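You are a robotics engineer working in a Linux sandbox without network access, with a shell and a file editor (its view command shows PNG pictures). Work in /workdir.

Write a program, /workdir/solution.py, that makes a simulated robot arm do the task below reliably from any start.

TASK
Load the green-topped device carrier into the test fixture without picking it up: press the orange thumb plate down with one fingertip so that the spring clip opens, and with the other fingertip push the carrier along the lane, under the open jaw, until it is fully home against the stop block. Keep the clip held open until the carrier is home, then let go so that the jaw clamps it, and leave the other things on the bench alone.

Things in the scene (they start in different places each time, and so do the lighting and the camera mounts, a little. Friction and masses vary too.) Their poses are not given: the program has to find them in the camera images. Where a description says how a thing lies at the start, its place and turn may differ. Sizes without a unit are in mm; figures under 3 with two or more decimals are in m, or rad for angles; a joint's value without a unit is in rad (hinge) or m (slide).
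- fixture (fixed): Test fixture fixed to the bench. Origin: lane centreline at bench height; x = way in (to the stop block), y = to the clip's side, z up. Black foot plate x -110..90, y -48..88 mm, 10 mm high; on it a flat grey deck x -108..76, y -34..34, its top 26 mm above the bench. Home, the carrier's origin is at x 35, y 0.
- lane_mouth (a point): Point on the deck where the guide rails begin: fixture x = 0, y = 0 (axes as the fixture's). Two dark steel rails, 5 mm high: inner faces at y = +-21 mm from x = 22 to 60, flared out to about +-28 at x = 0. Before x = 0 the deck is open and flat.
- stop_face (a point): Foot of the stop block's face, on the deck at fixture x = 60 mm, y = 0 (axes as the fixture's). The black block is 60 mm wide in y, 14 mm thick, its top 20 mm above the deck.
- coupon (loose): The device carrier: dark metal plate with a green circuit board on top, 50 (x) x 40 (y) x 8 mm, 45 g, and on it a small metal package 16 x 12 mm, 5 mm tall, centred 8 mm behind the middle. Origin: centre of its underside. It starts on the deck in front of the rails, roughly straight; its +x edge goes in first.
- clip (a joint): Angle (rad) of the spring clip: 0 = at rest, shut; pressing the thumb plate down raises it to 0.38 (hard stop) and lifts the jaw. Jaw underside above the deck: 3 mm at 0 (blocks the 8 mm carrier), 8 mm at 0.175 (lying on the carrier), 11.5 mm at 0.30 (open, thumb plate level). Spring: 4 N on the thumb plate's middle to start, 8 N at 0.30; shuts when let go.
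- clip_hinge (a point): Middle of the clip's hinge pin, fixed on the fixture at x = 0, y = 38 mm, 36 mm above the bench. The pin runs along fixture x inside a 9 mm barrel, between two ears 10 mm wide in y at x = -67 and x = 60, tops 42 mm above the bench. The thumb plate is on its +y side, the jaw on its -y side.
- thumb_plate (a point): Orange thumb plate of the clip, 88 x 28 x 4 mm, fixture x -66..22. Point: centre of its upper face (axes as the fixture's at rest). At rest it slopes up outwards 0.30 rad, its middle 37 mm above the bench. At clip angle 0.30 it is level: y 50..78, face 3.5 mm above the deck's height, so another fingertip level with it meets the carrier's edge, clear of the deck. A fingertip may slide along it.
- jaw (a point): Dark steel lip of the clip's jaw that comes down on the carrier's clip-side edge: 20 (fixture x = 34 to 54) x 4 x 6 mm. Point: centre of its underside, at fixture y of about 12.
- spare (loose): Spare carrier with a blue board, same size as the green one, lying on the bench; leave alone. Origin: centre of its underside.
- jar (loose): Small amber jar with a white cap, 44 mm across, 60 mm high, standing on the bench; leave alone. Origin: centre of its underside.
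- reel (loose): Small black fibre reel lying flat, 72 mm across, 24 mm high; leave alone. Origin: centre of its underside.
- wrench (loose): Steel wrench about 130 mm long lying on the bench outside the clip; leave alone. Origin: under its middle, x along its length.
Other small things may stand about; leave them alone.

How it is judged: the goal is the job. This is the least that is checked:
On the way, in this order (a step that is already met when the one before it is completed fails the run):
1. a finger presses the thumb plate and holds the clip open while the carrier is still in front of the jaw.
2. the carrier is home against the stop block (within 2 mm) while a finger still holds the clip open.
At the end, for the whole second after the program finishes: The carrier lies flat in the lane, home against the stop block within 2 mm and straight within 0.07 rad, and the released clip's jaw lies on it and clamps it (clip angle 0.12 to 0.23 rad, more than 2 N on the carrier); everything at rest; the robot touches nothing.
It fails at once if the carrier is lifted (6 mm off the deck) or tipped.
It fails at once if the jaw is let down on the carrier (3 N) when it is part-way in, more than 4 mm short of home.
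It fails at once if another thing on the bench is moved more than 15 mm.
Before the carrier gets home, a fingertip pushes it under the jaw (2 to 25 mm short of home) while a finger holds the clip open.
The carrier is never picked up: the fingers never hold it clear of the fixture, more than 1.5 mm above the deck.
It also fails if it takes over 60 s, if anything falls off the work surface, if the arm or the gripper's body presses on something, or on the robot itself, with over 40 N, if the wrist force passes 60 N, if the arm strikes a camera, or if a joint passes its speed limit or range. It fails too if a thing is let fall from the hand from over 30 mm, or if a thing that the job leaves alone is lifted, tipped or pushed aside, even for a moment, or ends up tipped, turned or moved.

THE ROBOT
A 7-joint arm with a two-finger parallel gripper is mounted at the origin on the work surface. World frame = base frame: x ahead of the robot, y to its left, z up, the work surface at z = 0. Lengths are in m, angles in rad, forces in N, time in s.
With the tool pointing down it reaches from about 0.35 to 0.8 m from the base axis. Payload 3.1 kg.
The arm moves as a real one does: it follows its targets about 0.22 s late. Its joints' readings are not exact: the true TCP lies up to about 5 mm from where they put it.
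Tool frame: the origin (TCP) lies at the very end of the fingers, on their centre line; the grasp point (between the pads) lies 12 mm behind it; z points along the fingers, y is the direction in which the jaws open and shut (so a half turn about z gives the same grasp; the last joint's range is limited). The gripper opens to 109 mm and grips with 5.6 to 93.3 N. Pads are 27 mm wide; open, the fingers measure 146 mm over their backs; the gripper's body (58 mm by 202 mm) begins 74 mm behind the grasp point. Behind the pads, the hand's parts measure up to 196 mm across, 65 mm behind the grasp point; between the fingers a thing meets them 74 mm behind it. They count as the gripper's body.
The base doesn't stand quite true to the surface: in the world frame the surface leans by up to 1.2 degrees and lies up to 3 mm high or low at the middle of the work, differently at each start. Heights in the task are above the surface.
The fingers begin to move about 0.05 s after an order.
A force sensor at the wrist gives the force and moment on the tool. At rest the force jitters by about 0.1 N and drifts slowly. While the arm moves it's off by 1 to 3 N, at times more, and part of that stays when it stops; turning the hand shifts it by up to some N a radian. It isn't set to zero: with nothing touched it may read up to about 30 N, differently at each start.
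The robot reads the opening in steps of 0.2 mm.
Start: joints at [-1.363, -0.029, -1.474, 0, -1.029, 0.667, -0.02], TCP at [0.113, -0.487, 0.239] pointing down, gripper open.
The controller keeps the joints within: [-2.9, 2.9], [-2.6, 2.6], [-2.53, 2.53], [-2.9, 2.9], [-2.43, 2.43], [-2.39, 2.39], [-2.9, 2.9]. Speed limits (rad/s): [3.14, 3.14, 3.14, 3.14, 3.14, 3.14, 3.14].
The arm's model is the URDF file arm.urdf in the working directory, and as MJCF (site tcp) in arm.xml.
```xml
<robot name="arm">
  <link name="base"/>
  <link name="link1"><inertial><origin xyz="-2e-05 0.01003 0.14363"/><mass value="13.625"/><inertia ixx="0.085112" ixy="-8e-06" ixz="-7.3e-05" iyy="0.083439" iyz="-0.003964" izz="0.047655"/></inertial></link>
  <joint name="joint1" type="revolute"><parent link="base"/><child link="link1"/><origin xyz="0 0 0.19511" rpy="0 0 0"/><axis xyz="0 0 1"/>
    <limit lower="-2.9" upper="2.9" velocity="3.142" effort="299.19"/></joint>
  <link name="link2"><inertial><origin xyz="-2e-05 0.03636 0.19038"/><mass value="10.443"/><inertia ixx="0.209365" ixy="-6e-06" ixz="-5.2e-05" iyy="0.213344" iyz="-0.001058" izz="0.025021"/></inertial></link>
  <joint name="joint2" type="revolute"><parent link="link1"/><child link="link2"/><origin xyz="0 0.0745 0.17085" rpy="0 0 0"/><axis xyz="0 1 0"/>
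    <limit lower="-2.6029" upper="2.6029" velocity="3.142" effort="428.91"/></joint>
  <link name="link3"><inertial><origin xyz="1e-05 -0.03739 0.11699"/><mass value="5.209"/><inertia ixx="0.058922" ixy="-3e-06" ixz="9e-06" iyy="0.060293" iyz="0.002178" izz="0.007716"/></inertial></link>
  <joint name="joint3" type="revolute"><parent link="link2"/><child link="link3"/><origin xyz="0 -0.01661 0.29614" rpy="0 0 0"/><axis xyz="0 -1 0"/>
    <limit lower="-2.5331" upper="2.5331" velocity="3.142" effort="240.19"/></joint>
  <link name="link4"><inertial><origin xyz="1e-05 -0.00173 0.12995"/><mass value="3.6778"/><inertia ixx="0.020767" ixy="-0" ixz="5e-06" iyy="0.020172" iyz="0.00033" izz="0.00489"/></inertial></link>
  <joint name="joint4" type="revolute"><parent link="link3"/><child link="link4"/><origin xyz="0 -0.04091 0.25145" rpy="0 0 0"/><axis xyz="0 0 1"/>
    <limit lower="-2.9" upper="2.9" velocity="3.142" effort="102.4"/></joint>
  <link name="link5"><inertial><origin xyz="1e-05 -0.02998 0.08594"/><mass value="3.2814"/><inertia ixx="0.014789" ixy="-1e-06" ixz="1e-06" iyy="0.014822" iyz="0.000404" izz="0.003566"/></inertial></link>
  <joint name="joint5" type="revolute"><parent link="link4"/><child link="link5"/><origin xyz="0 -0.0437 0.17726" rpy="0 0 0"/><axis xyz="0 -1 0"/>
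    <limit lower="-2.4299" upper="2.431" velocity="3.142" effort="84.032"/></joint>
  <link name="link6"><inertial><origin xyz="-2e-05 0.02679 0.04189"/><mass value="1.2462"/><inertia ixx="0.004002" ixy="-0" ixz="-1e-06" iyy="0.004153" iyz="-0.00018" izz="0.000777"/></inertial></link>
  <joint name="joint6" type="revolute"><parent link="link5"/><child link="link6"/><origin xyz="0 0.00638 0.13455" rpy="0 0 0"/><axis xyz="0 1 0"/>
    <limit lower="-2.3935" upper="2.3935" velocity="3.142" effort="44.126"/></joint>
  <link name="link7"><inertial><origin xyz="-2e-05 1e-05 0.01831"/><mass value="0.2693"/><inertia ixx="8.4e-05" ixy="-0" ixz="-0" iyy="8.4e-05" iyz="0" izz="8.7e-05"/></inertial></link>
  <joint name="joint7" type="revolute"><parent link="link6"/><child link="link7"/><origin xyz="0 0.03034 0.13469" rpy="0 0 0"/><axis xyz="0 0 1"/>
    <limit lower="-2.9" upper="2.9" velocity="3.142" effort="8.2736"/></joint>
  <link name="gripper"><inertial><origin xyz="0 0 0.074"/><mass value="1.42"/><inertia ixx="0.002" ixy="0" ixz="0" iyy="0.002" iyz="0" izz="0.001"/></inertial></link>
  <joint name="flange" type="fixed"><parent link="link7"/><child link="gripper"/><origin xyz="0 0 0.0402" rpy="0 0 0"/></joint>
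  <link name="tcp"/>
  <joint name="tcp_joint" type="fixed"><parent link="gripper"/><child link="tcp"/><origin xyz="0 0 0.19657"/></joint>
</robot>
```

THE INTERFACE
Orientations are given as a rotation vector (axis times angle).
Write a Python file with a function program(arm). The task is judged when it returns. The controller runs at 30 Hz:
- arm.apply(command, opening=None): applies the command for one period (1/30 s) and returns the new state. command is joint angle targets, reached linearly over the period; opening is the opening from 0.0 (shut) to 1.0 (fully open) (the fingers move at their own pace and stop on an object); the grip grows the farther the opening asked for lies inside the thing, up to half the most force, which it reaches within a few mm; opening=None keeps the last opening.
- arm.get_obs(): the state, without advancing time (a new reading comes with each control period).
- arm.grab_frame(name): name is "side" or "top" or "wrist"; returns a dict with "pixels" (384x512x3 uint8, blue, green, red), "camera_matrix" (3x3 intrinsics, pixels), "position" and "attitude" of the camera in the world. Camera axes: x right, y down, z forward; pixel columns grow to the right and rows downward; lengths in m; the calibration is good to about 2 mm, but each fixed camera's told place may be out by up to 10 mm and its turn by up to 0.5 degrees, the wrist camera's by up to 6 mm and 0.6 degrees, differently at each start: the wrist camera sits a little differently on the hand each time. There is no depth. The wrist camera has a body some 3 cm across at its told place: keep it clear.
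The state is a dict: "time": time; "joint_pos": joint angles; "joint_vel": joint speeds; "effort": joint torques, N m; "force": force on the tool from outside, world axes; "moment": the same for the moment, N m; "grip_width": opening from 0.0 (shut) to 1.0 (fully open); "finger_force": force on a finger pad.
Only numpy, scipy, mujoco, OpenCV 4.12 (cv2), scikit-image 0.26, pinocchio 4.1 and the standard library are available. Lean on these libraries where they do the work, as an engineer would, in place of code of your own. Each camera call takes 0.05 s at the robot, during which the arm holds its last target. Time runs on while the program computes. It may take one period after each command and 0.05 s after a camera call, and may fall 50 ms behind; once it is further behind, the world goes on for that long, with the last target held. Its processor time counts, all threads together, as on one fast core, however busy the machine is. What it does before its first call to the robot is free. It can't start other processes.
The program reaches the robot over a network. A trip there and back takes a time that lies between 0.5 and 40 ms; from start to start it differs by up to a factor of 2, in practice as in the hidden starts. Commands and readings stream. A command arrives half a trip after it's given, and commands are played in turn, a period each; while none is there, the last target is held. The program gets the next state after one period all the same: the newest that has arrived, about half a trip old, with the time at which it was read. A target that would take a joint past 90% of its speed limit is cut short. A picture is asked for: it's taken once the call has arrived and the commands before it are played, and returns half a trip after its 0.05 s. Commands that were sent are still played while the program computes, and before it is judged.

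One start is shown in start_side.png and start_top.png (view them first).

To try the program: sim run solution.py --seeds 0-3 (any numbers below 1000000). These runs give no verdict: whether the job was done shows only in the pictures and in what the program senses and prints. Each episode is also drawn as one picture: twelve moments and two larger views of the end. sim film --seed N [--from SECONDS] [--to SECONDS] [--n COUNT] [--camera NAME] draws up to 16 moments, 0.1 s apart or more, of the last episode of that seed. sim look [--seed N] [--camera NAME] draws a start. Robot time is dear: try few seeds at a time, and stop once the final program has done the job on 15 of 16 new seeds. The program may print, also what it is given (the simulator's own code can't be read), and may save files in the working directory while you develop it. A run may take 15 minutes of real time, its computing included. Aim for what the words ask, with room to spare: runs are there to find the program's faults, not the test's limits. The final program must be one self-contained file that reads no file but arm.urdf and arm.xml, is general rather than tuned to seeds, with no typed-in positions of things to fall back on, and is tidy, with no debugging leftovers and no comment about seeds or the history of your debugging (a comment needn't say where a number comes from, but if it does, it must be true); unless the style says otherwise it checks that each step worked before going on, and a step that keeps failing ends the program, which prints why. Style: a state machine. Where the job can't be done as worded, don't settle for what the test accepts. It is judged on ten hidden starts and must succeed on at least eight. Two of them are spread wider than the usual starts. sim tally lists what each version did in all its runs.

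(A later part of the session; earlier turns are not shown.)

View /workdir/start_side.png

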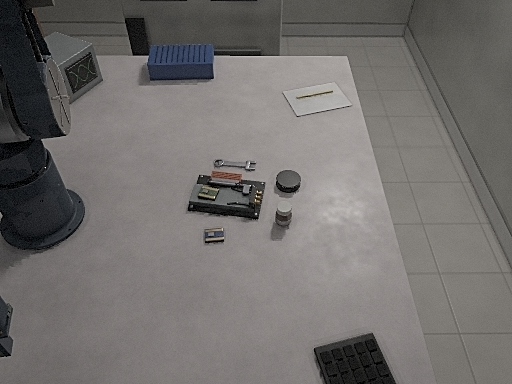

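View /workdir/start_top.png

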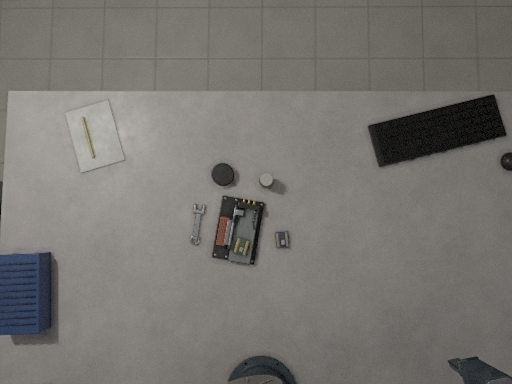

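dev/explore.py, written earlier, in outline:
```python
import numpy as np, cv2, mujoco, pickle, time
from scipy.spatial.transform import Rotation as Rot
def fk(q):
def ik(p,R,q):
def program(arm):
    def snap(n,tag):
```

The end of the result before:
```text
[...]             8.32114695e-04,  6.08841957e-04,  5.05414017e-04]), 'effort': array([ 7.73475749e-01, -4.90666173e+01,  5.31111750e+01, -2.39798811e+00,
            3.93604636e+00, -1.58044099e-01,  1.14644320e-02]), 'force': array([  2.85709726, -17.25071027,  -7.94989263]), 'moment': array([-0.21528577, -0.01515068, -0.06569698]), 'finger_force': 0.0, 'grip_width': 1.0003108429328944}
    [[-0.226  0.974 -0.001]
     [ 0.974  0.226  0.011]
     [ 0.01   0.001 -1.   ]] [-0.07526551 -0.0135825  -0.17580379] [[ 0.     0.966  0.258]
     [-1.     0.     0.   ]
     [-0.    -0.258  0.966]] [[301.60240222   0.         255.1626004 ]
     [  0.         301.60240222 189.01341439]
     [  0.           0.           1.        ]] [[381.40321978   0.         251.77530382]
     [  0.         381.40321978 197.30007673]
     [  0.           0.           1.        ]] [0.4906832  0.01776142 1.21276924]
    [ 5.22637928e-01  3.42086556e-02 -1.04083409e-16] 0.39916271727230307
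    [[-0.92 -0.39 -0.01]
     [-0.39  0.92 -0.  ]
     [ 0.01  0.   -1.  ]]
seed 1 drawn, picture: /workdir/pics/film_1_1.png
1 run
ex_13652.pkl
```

```bash
cd /workdir; python -c "
import pickle,cv2,numpy as np
log,tr,O,yaw=pickle.load(open('data/ex_13652.pkl','rb'))
im=[f['pixels'] for f in log[3:]]
print([(f['name'],f['tag']) for f in log[3:]])
cv2.imwrite('pics/z.png',np.vstack([np.hstack(im[i:i+3]) for i in (0,3,6)]))
cv2.imwrite('pics/z2.png',cv2.resize(im[2],None,fx=3,fy=3,interpolation=cv2.INTER_CUBIC))
cv2.imwrite('pics/z3.png',cv2.resize(im[3],None,fx=3,fy=3,interpolation=cv2.INTER_CUBIC))
"
```

View /workdir/pics/z.png

View /workdir/pics/z3.png

```text
[('wrist', '200'), ('wrist', '130'), ('wrist', '80'), ('wrist', '80b'), ('side', 'x'), ('wrist', '60'), ('wrist', '130r'), ('side', 'x'), ('wrist', '130l'), ('side', 'x')]
```

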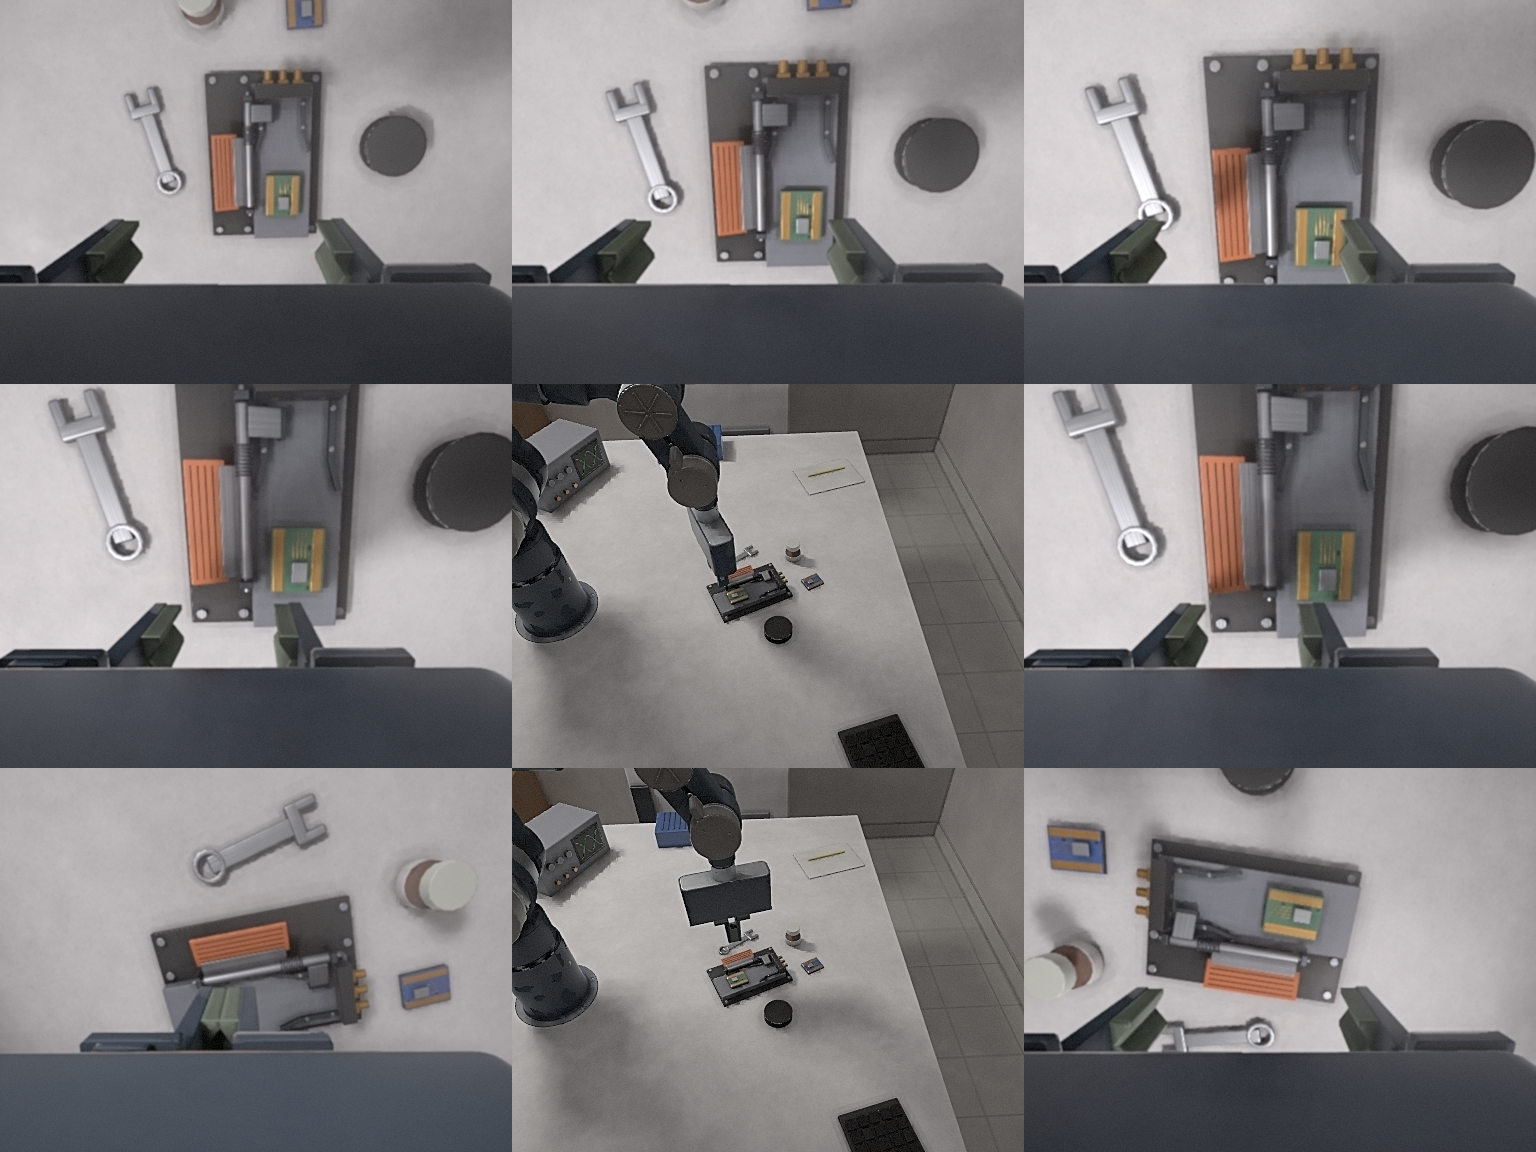

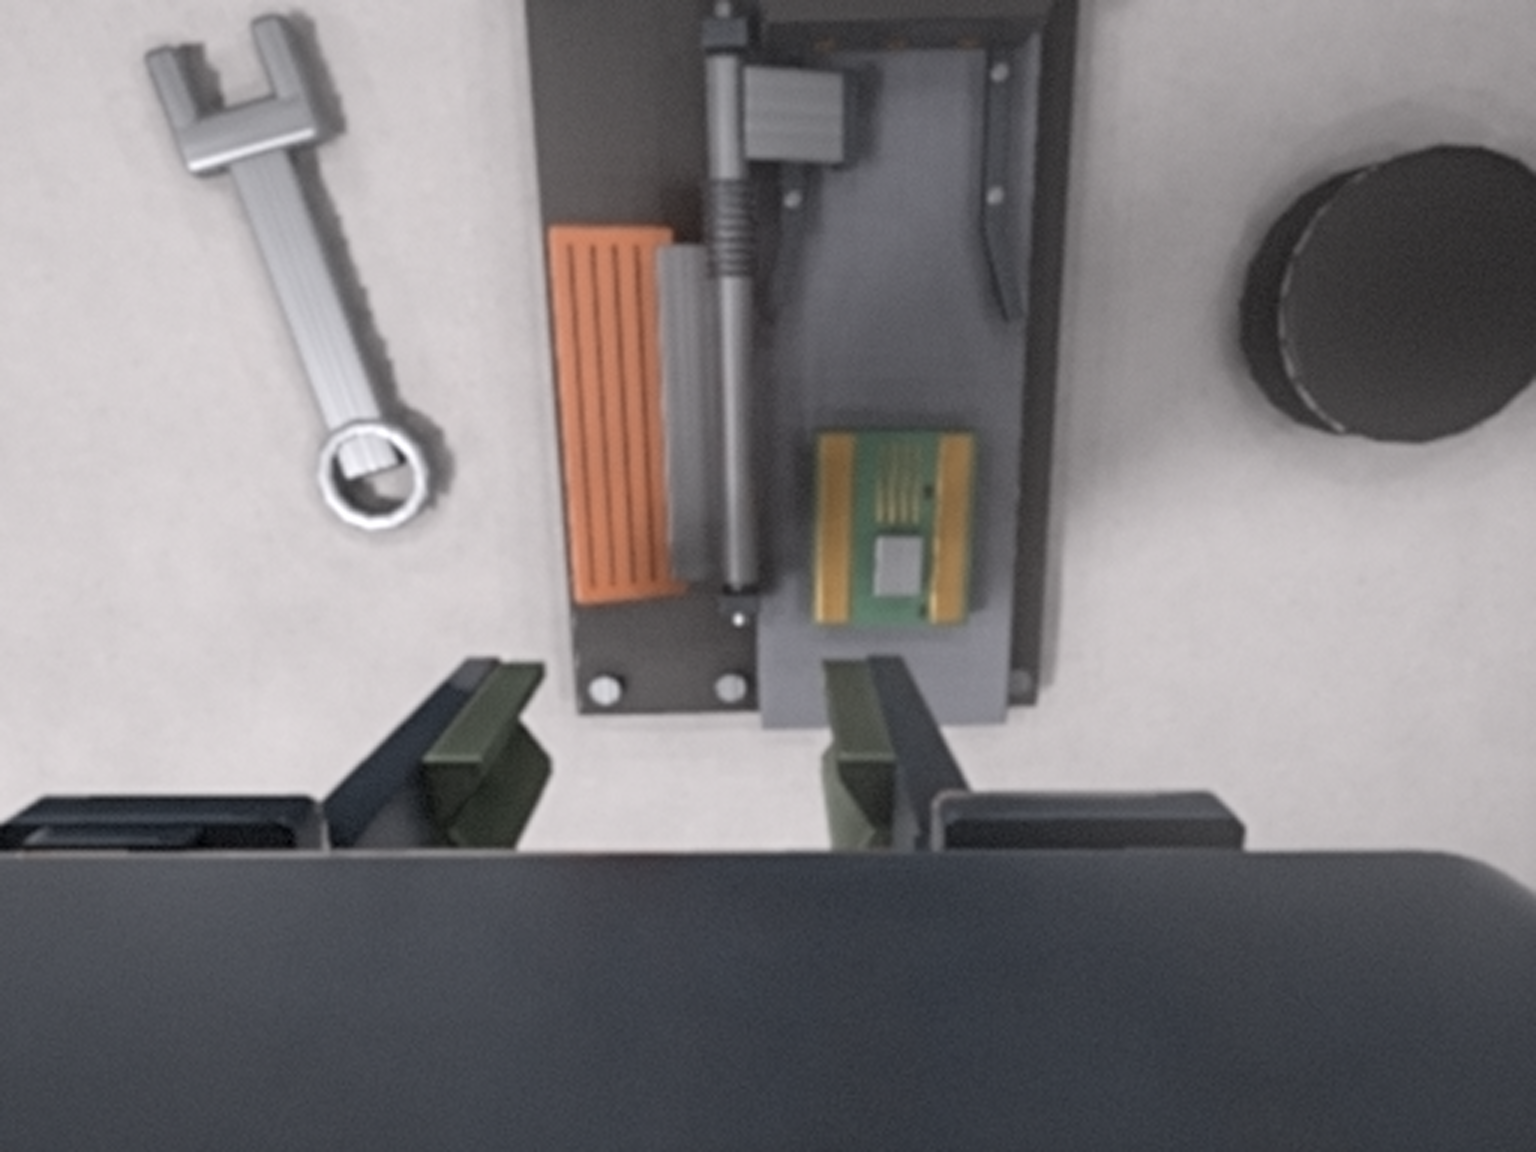

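```bash
cd /workdir; cat > dev/an.py <<'E'
import sys; sys.path.insert(0,'dev')
from explore import *
from scipy.optimize import least_squares
from scipy.ndimage import map_coordinates
np.set_printoptions(precision=4,suppress=True,linewidth=160)
log,tr,O,yaw=pickle.load(open('data/ex_13652.pkl','rb'))
import matplotlib; matplotlib.use('Agg'); import matplotlib.pyplot as plt
E
cat > dev/a1.py <<'E'
import sys; sys.path.insert(0,'dev')
from explore import *
np.set_printoptions(precision=3,suppress=True,linewidth=160)
log,tr,O,yaw=pickle.load(open('data/ex_13652.pkl','rb'))
for i in range(60,len(tr),6):
    q,o=tr[i]; print(round(o['time'],2),(fk(o['joint_pos'])[0]-fk(q)[0])*1e3,(o['joint_pos']-q)*1e3,o['force'],round(o['grip_width'],3))
for f in log:
    if f['name']=='wrist':
        p,R=fk(f['obs']['joint_pos']); print(R.T@(f['position']-p)*1e3, Rot.from_matrix(R.T@Rot.from_rotvec(f['attitude']).as_matrix()).as_rotvec())
a=[cv2.resize(log[i]['pixels'][200:300,60:400],None,fx=4,fy=4,interpolation=cv2.INTER_CUBIC) for i in (2,6,9)]
cv2.imwrite('pics/z.png',np.vstack(a))
E
python dev/a1.py; python -c "import matplotlib"
```

View /workdir/pics/z.png

```text
2.27 [  1.482 -26.97   -0.487] [-55.251   1.039   0.076   0.983  -0.033   0.044  -0.007] [  4.102 -14.752  -7.348] 1.0
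2.48 [ 0.568 -4.762  0.518] [-10.489   1.816   2.833   0.885  -0.114   2.029   8.647] [  3.19  -15.945  -8.058] 1.0
2.67 [ 2.007 -2.329  4.304] [-5.943  4.588 13.042  1.027 -0.164  8.433 35.164] [  3.563 -16.45   -7.488] 1.0
2.88 [ 2.907 -2.314  7.795] [-6.098  6.356 21.746  1.048 -0.662 15.064 66.275] [  3.115 -16.087  -7.736] 1.0
3.08 [ 3.346 -2.267  9.893] [-6.149  7.049 26.693  1.067 -1.4   18.883 84.725] [  3.014 -16.454  -7.928] 1.0
3.27 [ 2.771 -2.068  9.357] [-5.703  6.331 25.072  1.051 -2.269 18.007 81.441] [  3.406 -16.077  -8.101] 1.0
3.48 [ 1.35  -1.465  6.401] [-4.049  4.191 17.177  0.825 -2.623 12.718 57.502] [  3.213 -16.154  -8.018] 1.0
3.67 [ 0.643 -0.619  2.801] [-1.742  1.747  7.42   0.363 -1.053  5.512 25.302] [  2.83  -16.215  -8.1  ] 1.0
3.88 [ 0.149 -0.153  0.704] [-0.427  0.393  1.828  0.088 -0.322  1.324  6.026] [  2.945 -15.794  -8.108] 1.0
4.08 [ 0.114 -0.052  0.227] [-0.13   0.08   0.54   0.003 -0.07   0.253  1.095] [  2.99  -16.089  -7.928] 1.0
4.28 [ 0.048 -0.021  0.069] [-0.049  0.036  0.176 -0.002 -0.025  0.047  0.167] [  2.929 -16.076  -7.942] 1.0
4.56 [ 0.019 -0.008  1.362] [-0.012 -0.552  2.293 -0.007 -0.821  1.986 -0.007] [  2.902 -15.979  -7.867] 1.0
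4.76 [ 0.478  0.024 13.598] [ 0.003 -6.773 21.665 -0.038 -8.055 18.785 -0.06 ] [  3.196 -16.29   -7.466] 1.0
4.96 [ 0.943  0.065 27.722] [  0.029 -16.671  41.705  -0.056 -17.876  37.399  -0.155] [  2.465 -16.599  -7.205] 1.0
5.16 [-0.133 -0.006 26.881] [  0.021 -18.397  38.826  -0.    -20.325  37.574  -0.231] [  2.89  -16.724  -7.762] 1.0
5.36 [-0.64  -0.027 13.406] [  0.016  -9.868  18.899   0.047 -11.347  19.583  -0.267] [  2.922 -16.534  -8.279] 1.0
5.56 [-0.28  -0.002  3.096] [ 0.011 -2.139  4.53   0.035 -2.798  4.883 -0.265] [  3.383 -16.169  -8.097] 1.0
5.76 [0.474 0.053 1.177] [ 0.026 -0.918  1.547  0.    -0.432  0.941 -0.265] [  2.807 -15.992  -7.883] 1.0
5.96 [0.247 0.031 0.429] [ 0.018 -0.39   0.5    0.003 -0.073  0.198 -0.048] [  2.87  -16.091  -7.815] 1.0
6.25 [0.068 0.014 1.046] [ 0.019 -0.875  1.362 -0.002 -0.785  1.289 -0.056] [  2.829 -15.985  -7.681] 1.0
6.45 [0.382 0.035 9.604] [ 0.035 -8.39  12.228 -0.024 -7.647 12.033 -0.006] [  3.001 -16.17   -7.567] 1.0
6.65 [ 0.406  0.036 19.215] [  0.036 -18.221  23.26   -0.022 -16.403  24.162  -0.075] [  2.914 -16.34   -7.409] 1.0
6.85 [-0.175  0.002 19.102] [  0.034 -19.763  21.758   0.017 -17.808  24.408  -0.098] [  2.924 -15.848  -8.106] 1.0
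7.05 [-0.574 -0.025  9.518] [  0.016 -10.28   10.537   0.043  -9.723  12.775  -0.063] [  3.254 -16.21   -8.508] 1.0
7.25 [-0.249  0.004  2.187] [ 0.024 -2.267  2.538  0.031 -2.398  3.187  0.028] [  2.757 -16.208  -8.088] 1.0
7.45 [0.373 0.049 0.856] [ 0.03  -0.884  0.943  0.007 -0.397  0.615  0.021] [  3.052 -16.181  -7.724] 1.0
7.65 [0.198 0.035 0.324] [ 0.027 -0.373  0.309  0.011 -0.072  0.135  0.024] [  2.928 -16.203  -7.794] 1.0
7.93 [0.938 0.397 0.066] [0.635 2.608 2.691 0.017 1.119 1.073 0.632] [  3.038 -16.055  -7.618] 0.961
8.13 [ 8.804  4.007 -0.876] [ 6.734 28.008 25.278  0.087 12.388  9.852  6.426] [  3.387 -15.979  -7.936] 0.618
8.33 [17.586  7.94  -0.452] [13.92  54.601 50.821  0.245 23.617 19.943 12.904] [  3.228 -15.999  -7.847] 0.521
8.53 [18.036  7.555  0.35 ] [14.158 54.63  51.015  0.016 24.326 20.239 14.021] [  2.788 -16.025  -7.937] 0.521
8.73 [9.511 3.809 0.639] [ 7.388 27.608 26.197  0.034 12.938 10.719  7.759] [  3.068 -16.332  -8.17 ] 0.521
8.93 [2.5   0.892 0.405] [1.69  6.148 6.315 0.045 3.284 2.647 1.969] [  2.581 -16.163  -8.174] 0.521
9.13 [ 0.6    0.264 -0.048] [0.457 1.846 1.552 0.069 0.806 0.423 0.376] [  2.96  -16.072  -7.88 ] 0.521
9.33 [ 0.155  0.131 -0.094] [0.203 0.761 0.492 0.07  0.22  0.038 0.058] [  3.143 -16.058  -7.82 ] 0.521
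9.71 [ 0.032 -0.072  0.378] [ 0.02  -0.374  0.49  -0.172 -0.382  0.468  0.001] [  3.105 -16.018  -7.889] 0.521
9.91 [ 0.015 -0.074  3.957] [ 0.01  -4.99   4.199 -0.161 -4.451  4.483 -0.025] [  3.114 -16.146  -7.745] 0.521
10.11 [ 0.277 -0.07   8.385] [  0.008 -11.064   8.431  -0.173  -9.132   9.124  -0.058] [  3.032 -16.049  -7.238] 0.521
10.31 [-0.219 -0.086  7.786] [  0.007 -10.198   7.967  -0.154  -9.044   9.478  -0.089] [  3.263 -16.292  -7.868] 0.521
10.51 [-0.299 -0.084  3.862] [-0.001 -5.05   3.991 -0.139 -4.772  4.997 -0.102] [  3.338 -16.247  -7.943] 0.521
10.71 [-0.121 -0.079  0.896] [ 0.    -1.123  0.978 -0.152 -1.195  1.24  -0.103] [  3.057 -16.134  -7.86 ] 0.521
10.91 [ 0.15  -0.065  0.34 ] [ 0.005 -0.411  0.363 -0.158 -0.216  0.243 -0.107] [  3.169 -16.1    -7.784] 0.521
11.11 [ 0.089 -0.067  0.131] [ 0.012 -0.176  0.119 -0.162 -0.042  0.052 -0.109] [  3.124 -15.986  -7.69 ] 0.521
11.39 [-0.093 -0.123 -0.158] [-0.139 -0.158 -0.498 -0.121  0.046 -0.345  3.485] [  3.221 -16.118  -7.819] 0.479
11.59 [-1.646 -0.763 -2.519] [-1.917 -1.527 -6.953  0.343  0.558 -4.66  42.484] [  2.816 -16.247  -7.749] 0.139
11.79 [-4.327 -2.313 -6.96 ] [ -6.287  -4.172 -19.123   1.464   1.727 -12.915 119.511] [  2.951 -16.274  -8.077] 0.004
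11.99 [ -6.641  -3.189 -11.324] [ -9.497  -7.471 -31.667   3.043   3.407 -21.214 206.982] [  3.189 -16.795  -8.123] 0.004
12.19 [ -8.883  -4.201 -14.892] [-11.46  -10.252 -41.742   3.336   3.621 -27.564 275.663] [  2.114 -15.615  -7.582] 0.004
12.39 [ -9.796  -4.592 -16.401] [-11.538 -11.831 -46.131   3.074   3.104 -30.199 305.949] [  3.079 -16.365  -8.062] 0.004
12.59 [ -9.12   -4.297 -15.47 ] [ -9.98  -11.653 -43.704   2.387   2.317 -28.492 289.456] [  2.896 -15.209  -7.877] 0.004
12.79 [ -7.006  -3.391 -12.331] [ -7.508  -9.502 -34.89    1.682   1.669 -22.878 229.854] [  2.026 -16.291  -7.511] 0.004
12.99 [-4.061 -2.136 -7.872] [ -4.895  -5.79  -21.98    1.238   1.369 -14.756 143.385] [  2.664 -16.475  -7.588] 0.004
13.19 [-1.306 -0.933 -3.595] [-2.743 -1.895 -9.357  1.077  1.269 -6.795 59.089] [  1.992 -15.831  -7.803] 0.004
13.39 [-0.299 -0.394 -1.245] [-1.339 -0.029 -2.643  0.591  0.687 -1.949 13.981] [  1.93  -15.904  -8.06 ] 0.004
13.59 [-0.083 -0.085 -0.372] [-0.398  0.033 -0.753  0.241  0.247 -0.525  2.636] [  2.171 -16.245  -7.823] 0.004
13.79 [-0.047 -0.    -0.142] [-0.082  0.044 -0.254  0.091  0.083 -0.156  0.433] [  2.184 -15.935  -8.2  ] 0.004
14.17 [-0.012  0.001 -0.035] [-0.007  0.018 -0.055  0.012  0.01  -0.044 -2.289] [  2.162 -16.152  -8.101] 0.044
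14.37 [-0.009  0.004 -0.011] [  0.007  -0.375  -0.391   0.002  -0.022  -0.326 -29.25 ] [  1.942 -16.057  -8.18 ] 0.386
14.57 [0.061 0.012 0.125] [  0.087  -1.378  -1.102  -0.076  -0.079  -0.975 -88.032] [  1.708 -16.013  -8.095] 0.755
14.77 [-0.034 -0.002  0.012] [   0.405   -2.209   -2.151   -0.407   -0.192   -1.842 -167.787] [  2.289 -15.919  -8.219] 0.992
14.97 [-0.075 -0.005  0.011] [   1.301   -3.114   -3.055   -1.311   -0.332   -2.648 -252.729] [  2.048 -16.274  -7.842] 1.0
15.17 [-0.139 -0.01  -0.004] [   3.082   -3.512   -3.502   -3.105   -0.469   -3.066 -329.229] [  2.133 -16.163  -8.135] 1.0
15.37 [-0.192 -0.007 -0.011] [   5.089   -3.082   -3.119   -5.113   -0.55    -2.793 -387.106] [  2.88  -16.629  -7.971] 1.0
15.57 [-0.256  0.015 -0.048] [   6.079   -1.759   -1.883   -6.054   -0.565   -1.758 -419.683] [  2.412 -15.91   -8.189] 1.0
15.77 [-0.272 -0.006 -0.067] [   6.382    0.045   -0.128   -6.401   -0.486   -0.273 -423.569] [  3.069 -15.614  -9.027] 1.0
15.97 [-0.244 -0.028 -0.078] [   5.939    1.844    1.642   -6.007   -0.339    1.224 -398.391] [  2.975 -16.619  -7.509] 1.0
16.17 [-0.214 -0.046 -0.098] [   4.989    4.062    3.804   -5.091   -0.176    3.059 -346.741] [  2.921 -15.755  -7.719] 1.0
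16.37 [-0.47  -0.079 -0.114] [   3.924    4.867    4.565   -4.046   -0.062    4.508 -274.332] [  2.922 -16.729  -8.067] 1.0
16.57 [-0.353 -0.07  -0.076] [   3.056    4.272    4.051   -3.173    0.052    4.006 -190.296] [  2.74  -16.865  -8.28 ] 1.0
16.77 [-0.3   -0.064 -0.056] [   2.483    3.404    3.227   -2.592    0.102    3.323 -107.304] [  3.094 -17.098  -7.924] 1.0
16.97 [-0.268 -0.056 -0.046] [  2.152   2.627   2.481  -2.246   0.11    2.681 -41.46 ] [  3.003 -17.343  -7.56 ] 1.0
17.17 [-0.108  0.069 -0.07 ] [ 1.067  1.186  1.014 -0.918  0.099  1.065 -9.586] [  3.009 -17.109  -8.039] 1.0
17.37 [-0.124 -0.059  0.006] [ 0.249  0.281  0.304 -0.355 -0.118  0.434 -1.784] [  3.211 -17.182  -8.233] 1.0
17.57 [-0.077 -0.055  0.007] [ 0.031  0.059  0.085 -0.133 -0.114  0.152 -0.289] [  3.091 -17.047  -7.902] 1.0
[ -75.255  -13.583 -175.773] [-0.205  0.204 -1.561]
[ -75.258  -13.6   -175.784] [-0.205  0.204 -1.561]
[ -75.271  -13.594 -175.839] [-0.204  0.204 -1.561]
[ -75.272  -13.594 -175.827] [-0.204  0.204 -1.561]
[ -75.294  -13.574 -175.761] [-0.205  0.204 -1.561]
[ -75.261  -13.593 -175.794] [-0.204  0.204 -1.561]
[ -75.251  -13.588 -175.755] [-0.205  0.204 -1.561]
[ -75.259  -13.588 -175.777] [-0.204  0.205 -1.561]
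Traceback (most recent call last):
  File "<string>", line 1, in <module>
    import matplotlib
ModuleNotFoundError: No module named 'matplotlib'
```

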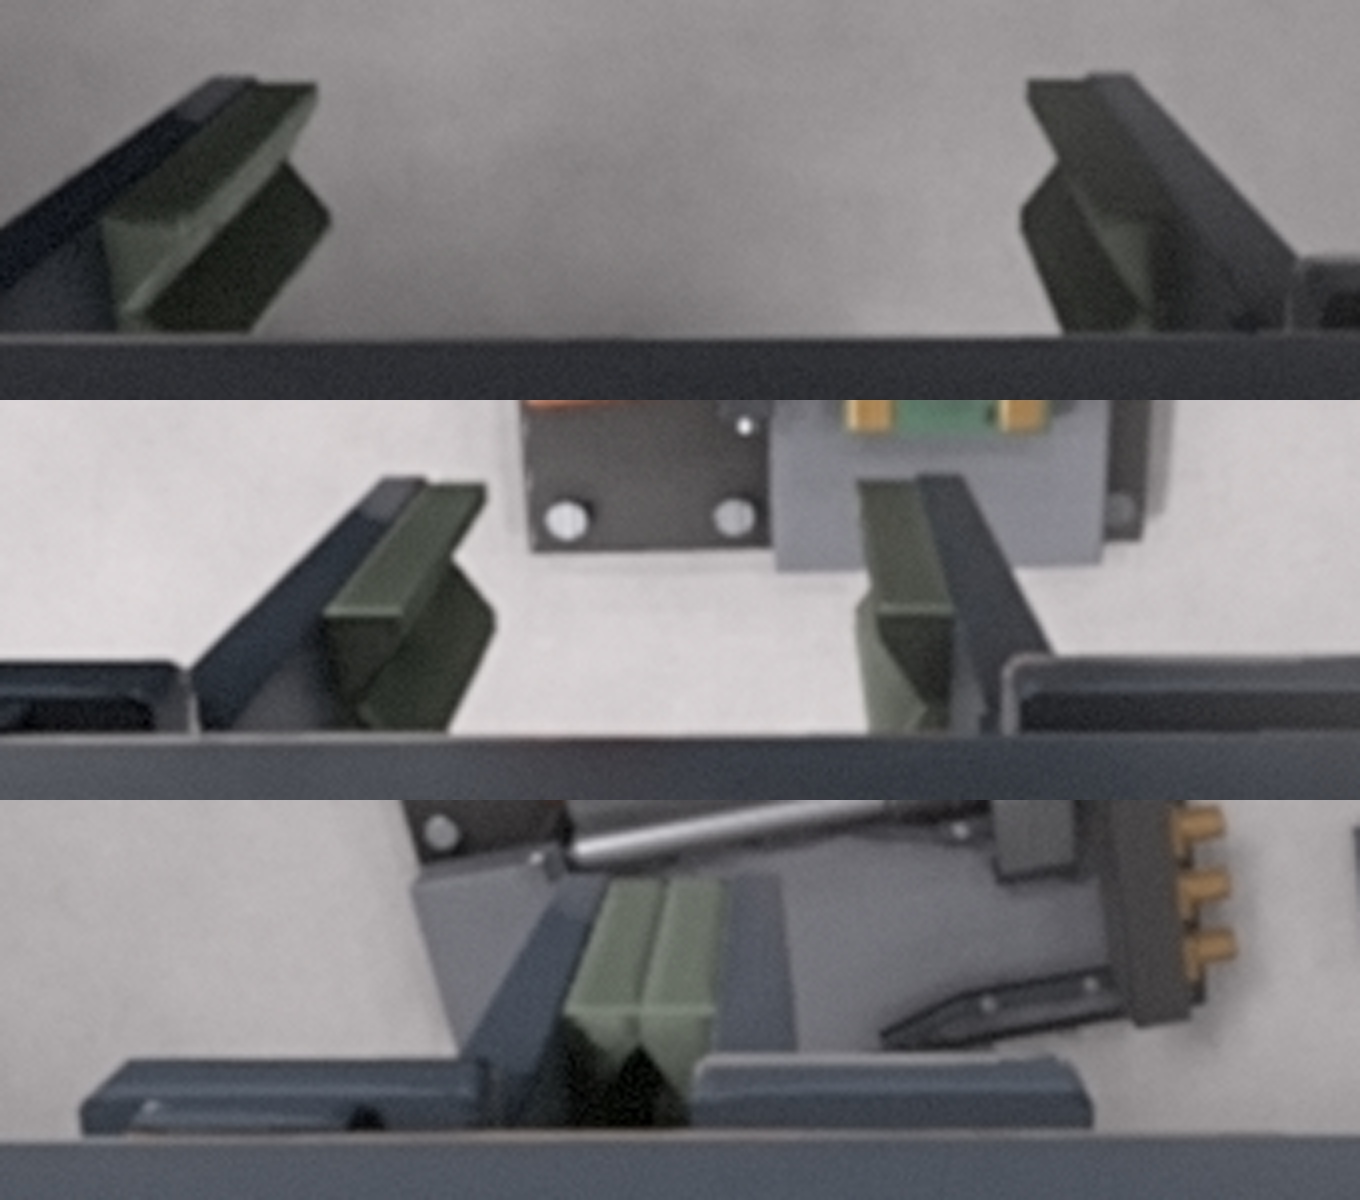

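```bash
cd /workdir; rm dev/an.py; cat > dev/a2.py <<'E'
import sys; sys.path.insert(0,'dev')
from explore import *
from scipy.optimize import least_squares
from scipy.ndimage import map_coordinates
np.set_printoptions(precision=2,suppress=True,linewidth=160)
log,tr,O,yaw=pickle.load(open('data/ex_13652.pkl','rb'))
def T(p=(0,0,0),r=(0,0,0)):
    A=np.eye(4);A[:3,3]=p;A[:3,:3]=Rot.from_rotvec(r).as_matrix();return A
def ap(A,P): return P@A[:3,:3].T+A[:3,3]
def proj(f,m,P):
    c=ap(np.linalg.inv(T(f['position'],f['attitude'])@m),P)@f['camera_matrix'].T
    return c[:,:2]/c[:,2:]
segs=[((-110,88,10),(90,88,10)),((90,88,10),(90,35,10)),((90,-28,10),(90,-48,10)),((90,-48,10),(-110,-48,10)),((-110,45,10),(-110,88,10))]
P=[];N=[];ID=[]
for i,(a,b) in enumerate(segs):
    a=np.array(a)/1e3;b=np.array(b)/1e3;L=np.linalg.norm(b-a);d=(b-a)/L
    for s in np.arange(.003,L-.002,.003): P.append(a+d*s);N.append([-d[1],d[0],0]);ID.append(i)
P=np.array(P);N=np.array(N);ID=np.array(ID)
V=[f for f in log[3:] if f['name']=='wrist']
F0=T(O,(0,0,yaw)); x=np.zeros(12)
for rad in (14,8,4,3,3):
    obs=[]
    for f in V:
        F=F0@T(x[:3],x[3:6]);m=T(x[6:9],x[9:])
        u=proj(f,m,ap(F,P));t=proj(f,m,ap(F,P+1e-3*np.cross(N,[0,0,1])))-u;n=proj(f,m,ap(F,P+1e-3*N))-u
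        t/=np.linalg.norm(t,axis=1)[:,None]; n-=t*(n*t).sum(1)[:,None]; n/=np.linalg.norm(n,axis=1)[:,None]
        s=np.arange(-rad,rad+.01,.25);q=u[:,None]+s[None,:,None]*n[:,None]
        g=cv2.GaussianBlur(cv2.cvtColor(f['pixels'],6).astype(np.float32),(0,0),.7)
        pr=map_coordinates(g,[q[...,1],q[...,0]],order=3,mode='nearest');gr=np.gradient(pr,axis=1)*4
        k=gr.argmax(1);ok=(gr.max(1)>8)&(u[:,1]>3)&(u[:,1]<275)&(k>0)&(k<len(s)-1)
        obs.append((ok,q[np.arange(len(k)),k][ok],n[ok]))
    def res(x,split=False):
        F=F0@T(x[:3],x[3:6]);m=T(x[6:9],x[9:])
        r=[((proj(f,m,ap(F,P[ok]))-q)*n).sum(1) for f,(ok,q,n) in zip(V,obs)]
        if split: return r
        return np.concatenate(r+[x[6:9]/.01,x[9:]/.02])
    x=least_squares(res,x,loss='cauchy',f_scale=.5,x_scale=.01).x; print(x*1e3)
for r,(ok,_,_) in zip(res(x,True),obs): print(np.array([np.median(r[ID[ok]==i]) if (ID[ok]==i).any() else np.nan for i in range(5)]),np.median(abs(r)))
F=F0@T(x[:3],x[3:6]);m=T(x[6:9],x[9:])
def rect(f,z,k=6):
    X,Y=np.meshgrid(np.arange(-115*k,95*k)/k,np.arange(95*k,-55*k,-1)/k)
    u=proj(f,m,ap(F,np.c_[X.ravel(),Y.ravel(),np.full(X.size,z)]/1e3)).reshape(*X.shape,2).astype(np.float32)
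    im=cv2.remap(f['pixels'],u[...,0],u[...,1],cv2.INTER_CUBIC)
    im[::10*k,::3]=(255,255,0); im[::3,::10*k]=(255,255,0); return im
cv2.imwrite('pics/z.png',rect(V[3],34))
f=V[4];p,R=fk(f['obs']['joint_pos']);H=T(p,Rot.from_matrix(R).as_rotvec())
for px in ([60+485/4-.375,200+84/4-.375],[60+859/4-.375,200+81/4-.375],[60+384/4-.375,200+77/4-.375],[60+960/4-.375,200+74/4-.375]):
    C=np.linalg.inv(H)@T(f['position'],f['attitude'])@m; d=C[:3,:3]@np.linalg.inv(f['camera_matrix'])@np.r_[px,1]
    print((C[:3,3]-d*C[2,3]/d[2])*1e3, C[:3,3]*1e3)
E
python dev/a2.py
```

View /workdir/pics/z.png

```text
[ -13.39  -22.88   -4.5     6.8    18.25 -220.37   20.91    5.3     0.8    10.15  -60.3   229.14]
[ -14.12  -23.22   -3.82   10.66   18.55 -234.8    21.79    4.91    0.71    7.    -63.49  243.96]
[ -13.42  -23.     -3.98    9.98   17.88 -222.     20.85    4.61    0.7     7.59  -60.17  231.64]
[ -13.39  -22.99   -4.      9.46   18.05 -221.3    20.72    4.51    0.68    7.37  -59.67  231.05]
[ -13.3   -22.96   -4.02    9.4    18.   -219.68   20.6     4.49    0.68    7.48  -59.27  229.51]
[ 0.24 -2.51  0.24  0.25  0.  ] 0.24196160343371542
[-0.01 -2.5   0.    0.   -0.  ] 0.006944148597498987
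[-0.01  0.    0.26 -0.25   nan] 0.24799502930232464
[-2.1    nan   nan  0.85  1.22] 1.1590565812927398
[0.89  nan  nan 0.61 1.22] 1.2150463793887936
[-0.    0.    0.26  0.01 -0.26] 0.007156900209689911
[ 0.25 -0.01 -0.25 -0.   -0.25] 0.24440374458304961
[-17.59  25.9    0.  ] [ -70.74  -34.2  -176.3 ]
[ -4.4  -30.58   0.  ] [ -70.74  -34.2  -176.3 ]
[-22.37  40.76   0.  ] [ -70.74  -34.2  -176.3 ]
[ -1.84 -46.03   0.  ] [ -70.74  -34.2  -176.3 ]
```

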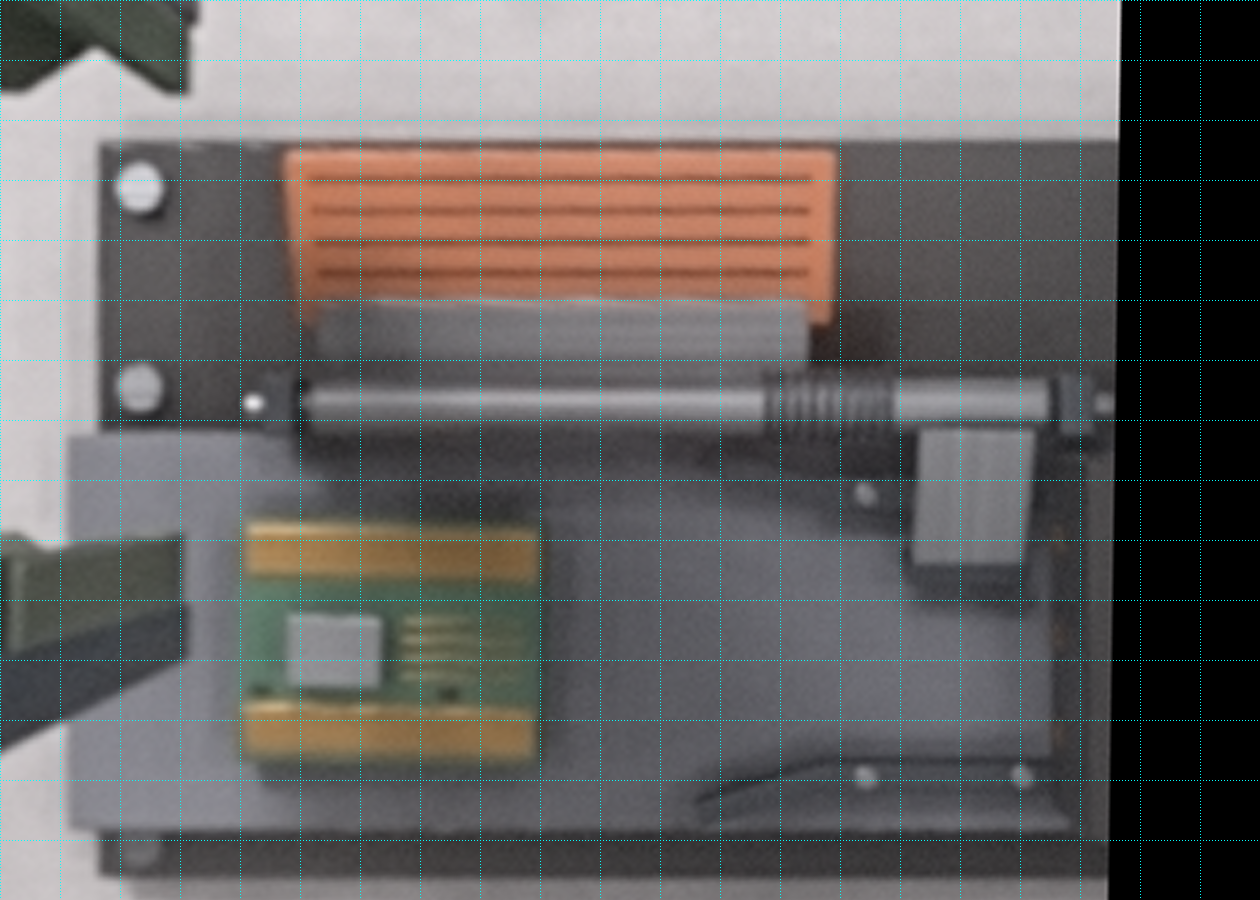

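```bash
cd /workdir; python - <<'E'
s=open('dev/a2.py').read()
s=s.replace("    x=least_squares(res,x,loss='cauchy',f_scale=.5,x_scale=.01).x; print(x*1e3)","""    def r2(x):
        r=res(x); c=rad/6; return np.r_[np.sign(r[:-6])*np.sqrt(np.log1p((r[:-6]/c)**2))*.5, x[6:9]/.004,x[9:]/.006]
    x=least_squares(r2,x,x_scale=.01,diff_step=None).x; print(x*1e3)""").replace(".25);q",".1);q").replace("axis=1)*4","axis=1)*10")
open('dev/a2.py','w').write(s)
E
python dev/a2.py
```

View /workdir/pics/z.png

```text
[ -1.67 -16.19  -4.82  50.96  17.86  13.51   3.02  -2.83  -0.79   0.66  -0.76   0.16]
[ -1.69 -17.73  -4.16  16.46  21.53   8.36   3.89  -2.5   -0.71   3.2   -1.03   8.39]
[ -1.91 -17.88  -4.17   7.97  21.44   4.55   3.87  -2.09  -0.6    4.84  -0.98  12.81]
[ -1.98 -17.93  -4.16   6.47  21.69   3.35   3.77  -2.05  -0.59   4.91  -0.62  14.21]
[ -1.98 -17.93  -4.17   6.65  21.6    3.51   3.78  -2.07  -0.6    4.85  -0.65  14.06]
[ 0.1 -2.2  0.4  0.2 -0.1] 0.20009590472327815
[ 0.1  -2.41  0.14  0.09 -0.1 ] 0.10142478999298583
[ 0.01 -0.21  0.14 -0.11   nan] 0.11073649827130946
[-0.01   nan   nan  0.1   0.2 ] 0.09816124924713393
[-0.1  nan  nan -0.1  0.1] 0.10473886671411925
[-0.   -0.01  0.24 -0.01 -0.29] 0.10151300222367553
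[ 0.2  -0.   -0.16  0.1  -0.1 ] 0.1048555822139263
[-11.91  29.02   0.  ] [ -77.41  -17.37 -175.84]
[-11.52 -28.87   0.  ] [ -77.41  -17.37 -175.84]
[-13.3   44.52   0.  ] [ -77.41  -17.37 -175.84]
[-12.43 -44.49   0.  ] [ -77.41  -17.37 -175.84]
```

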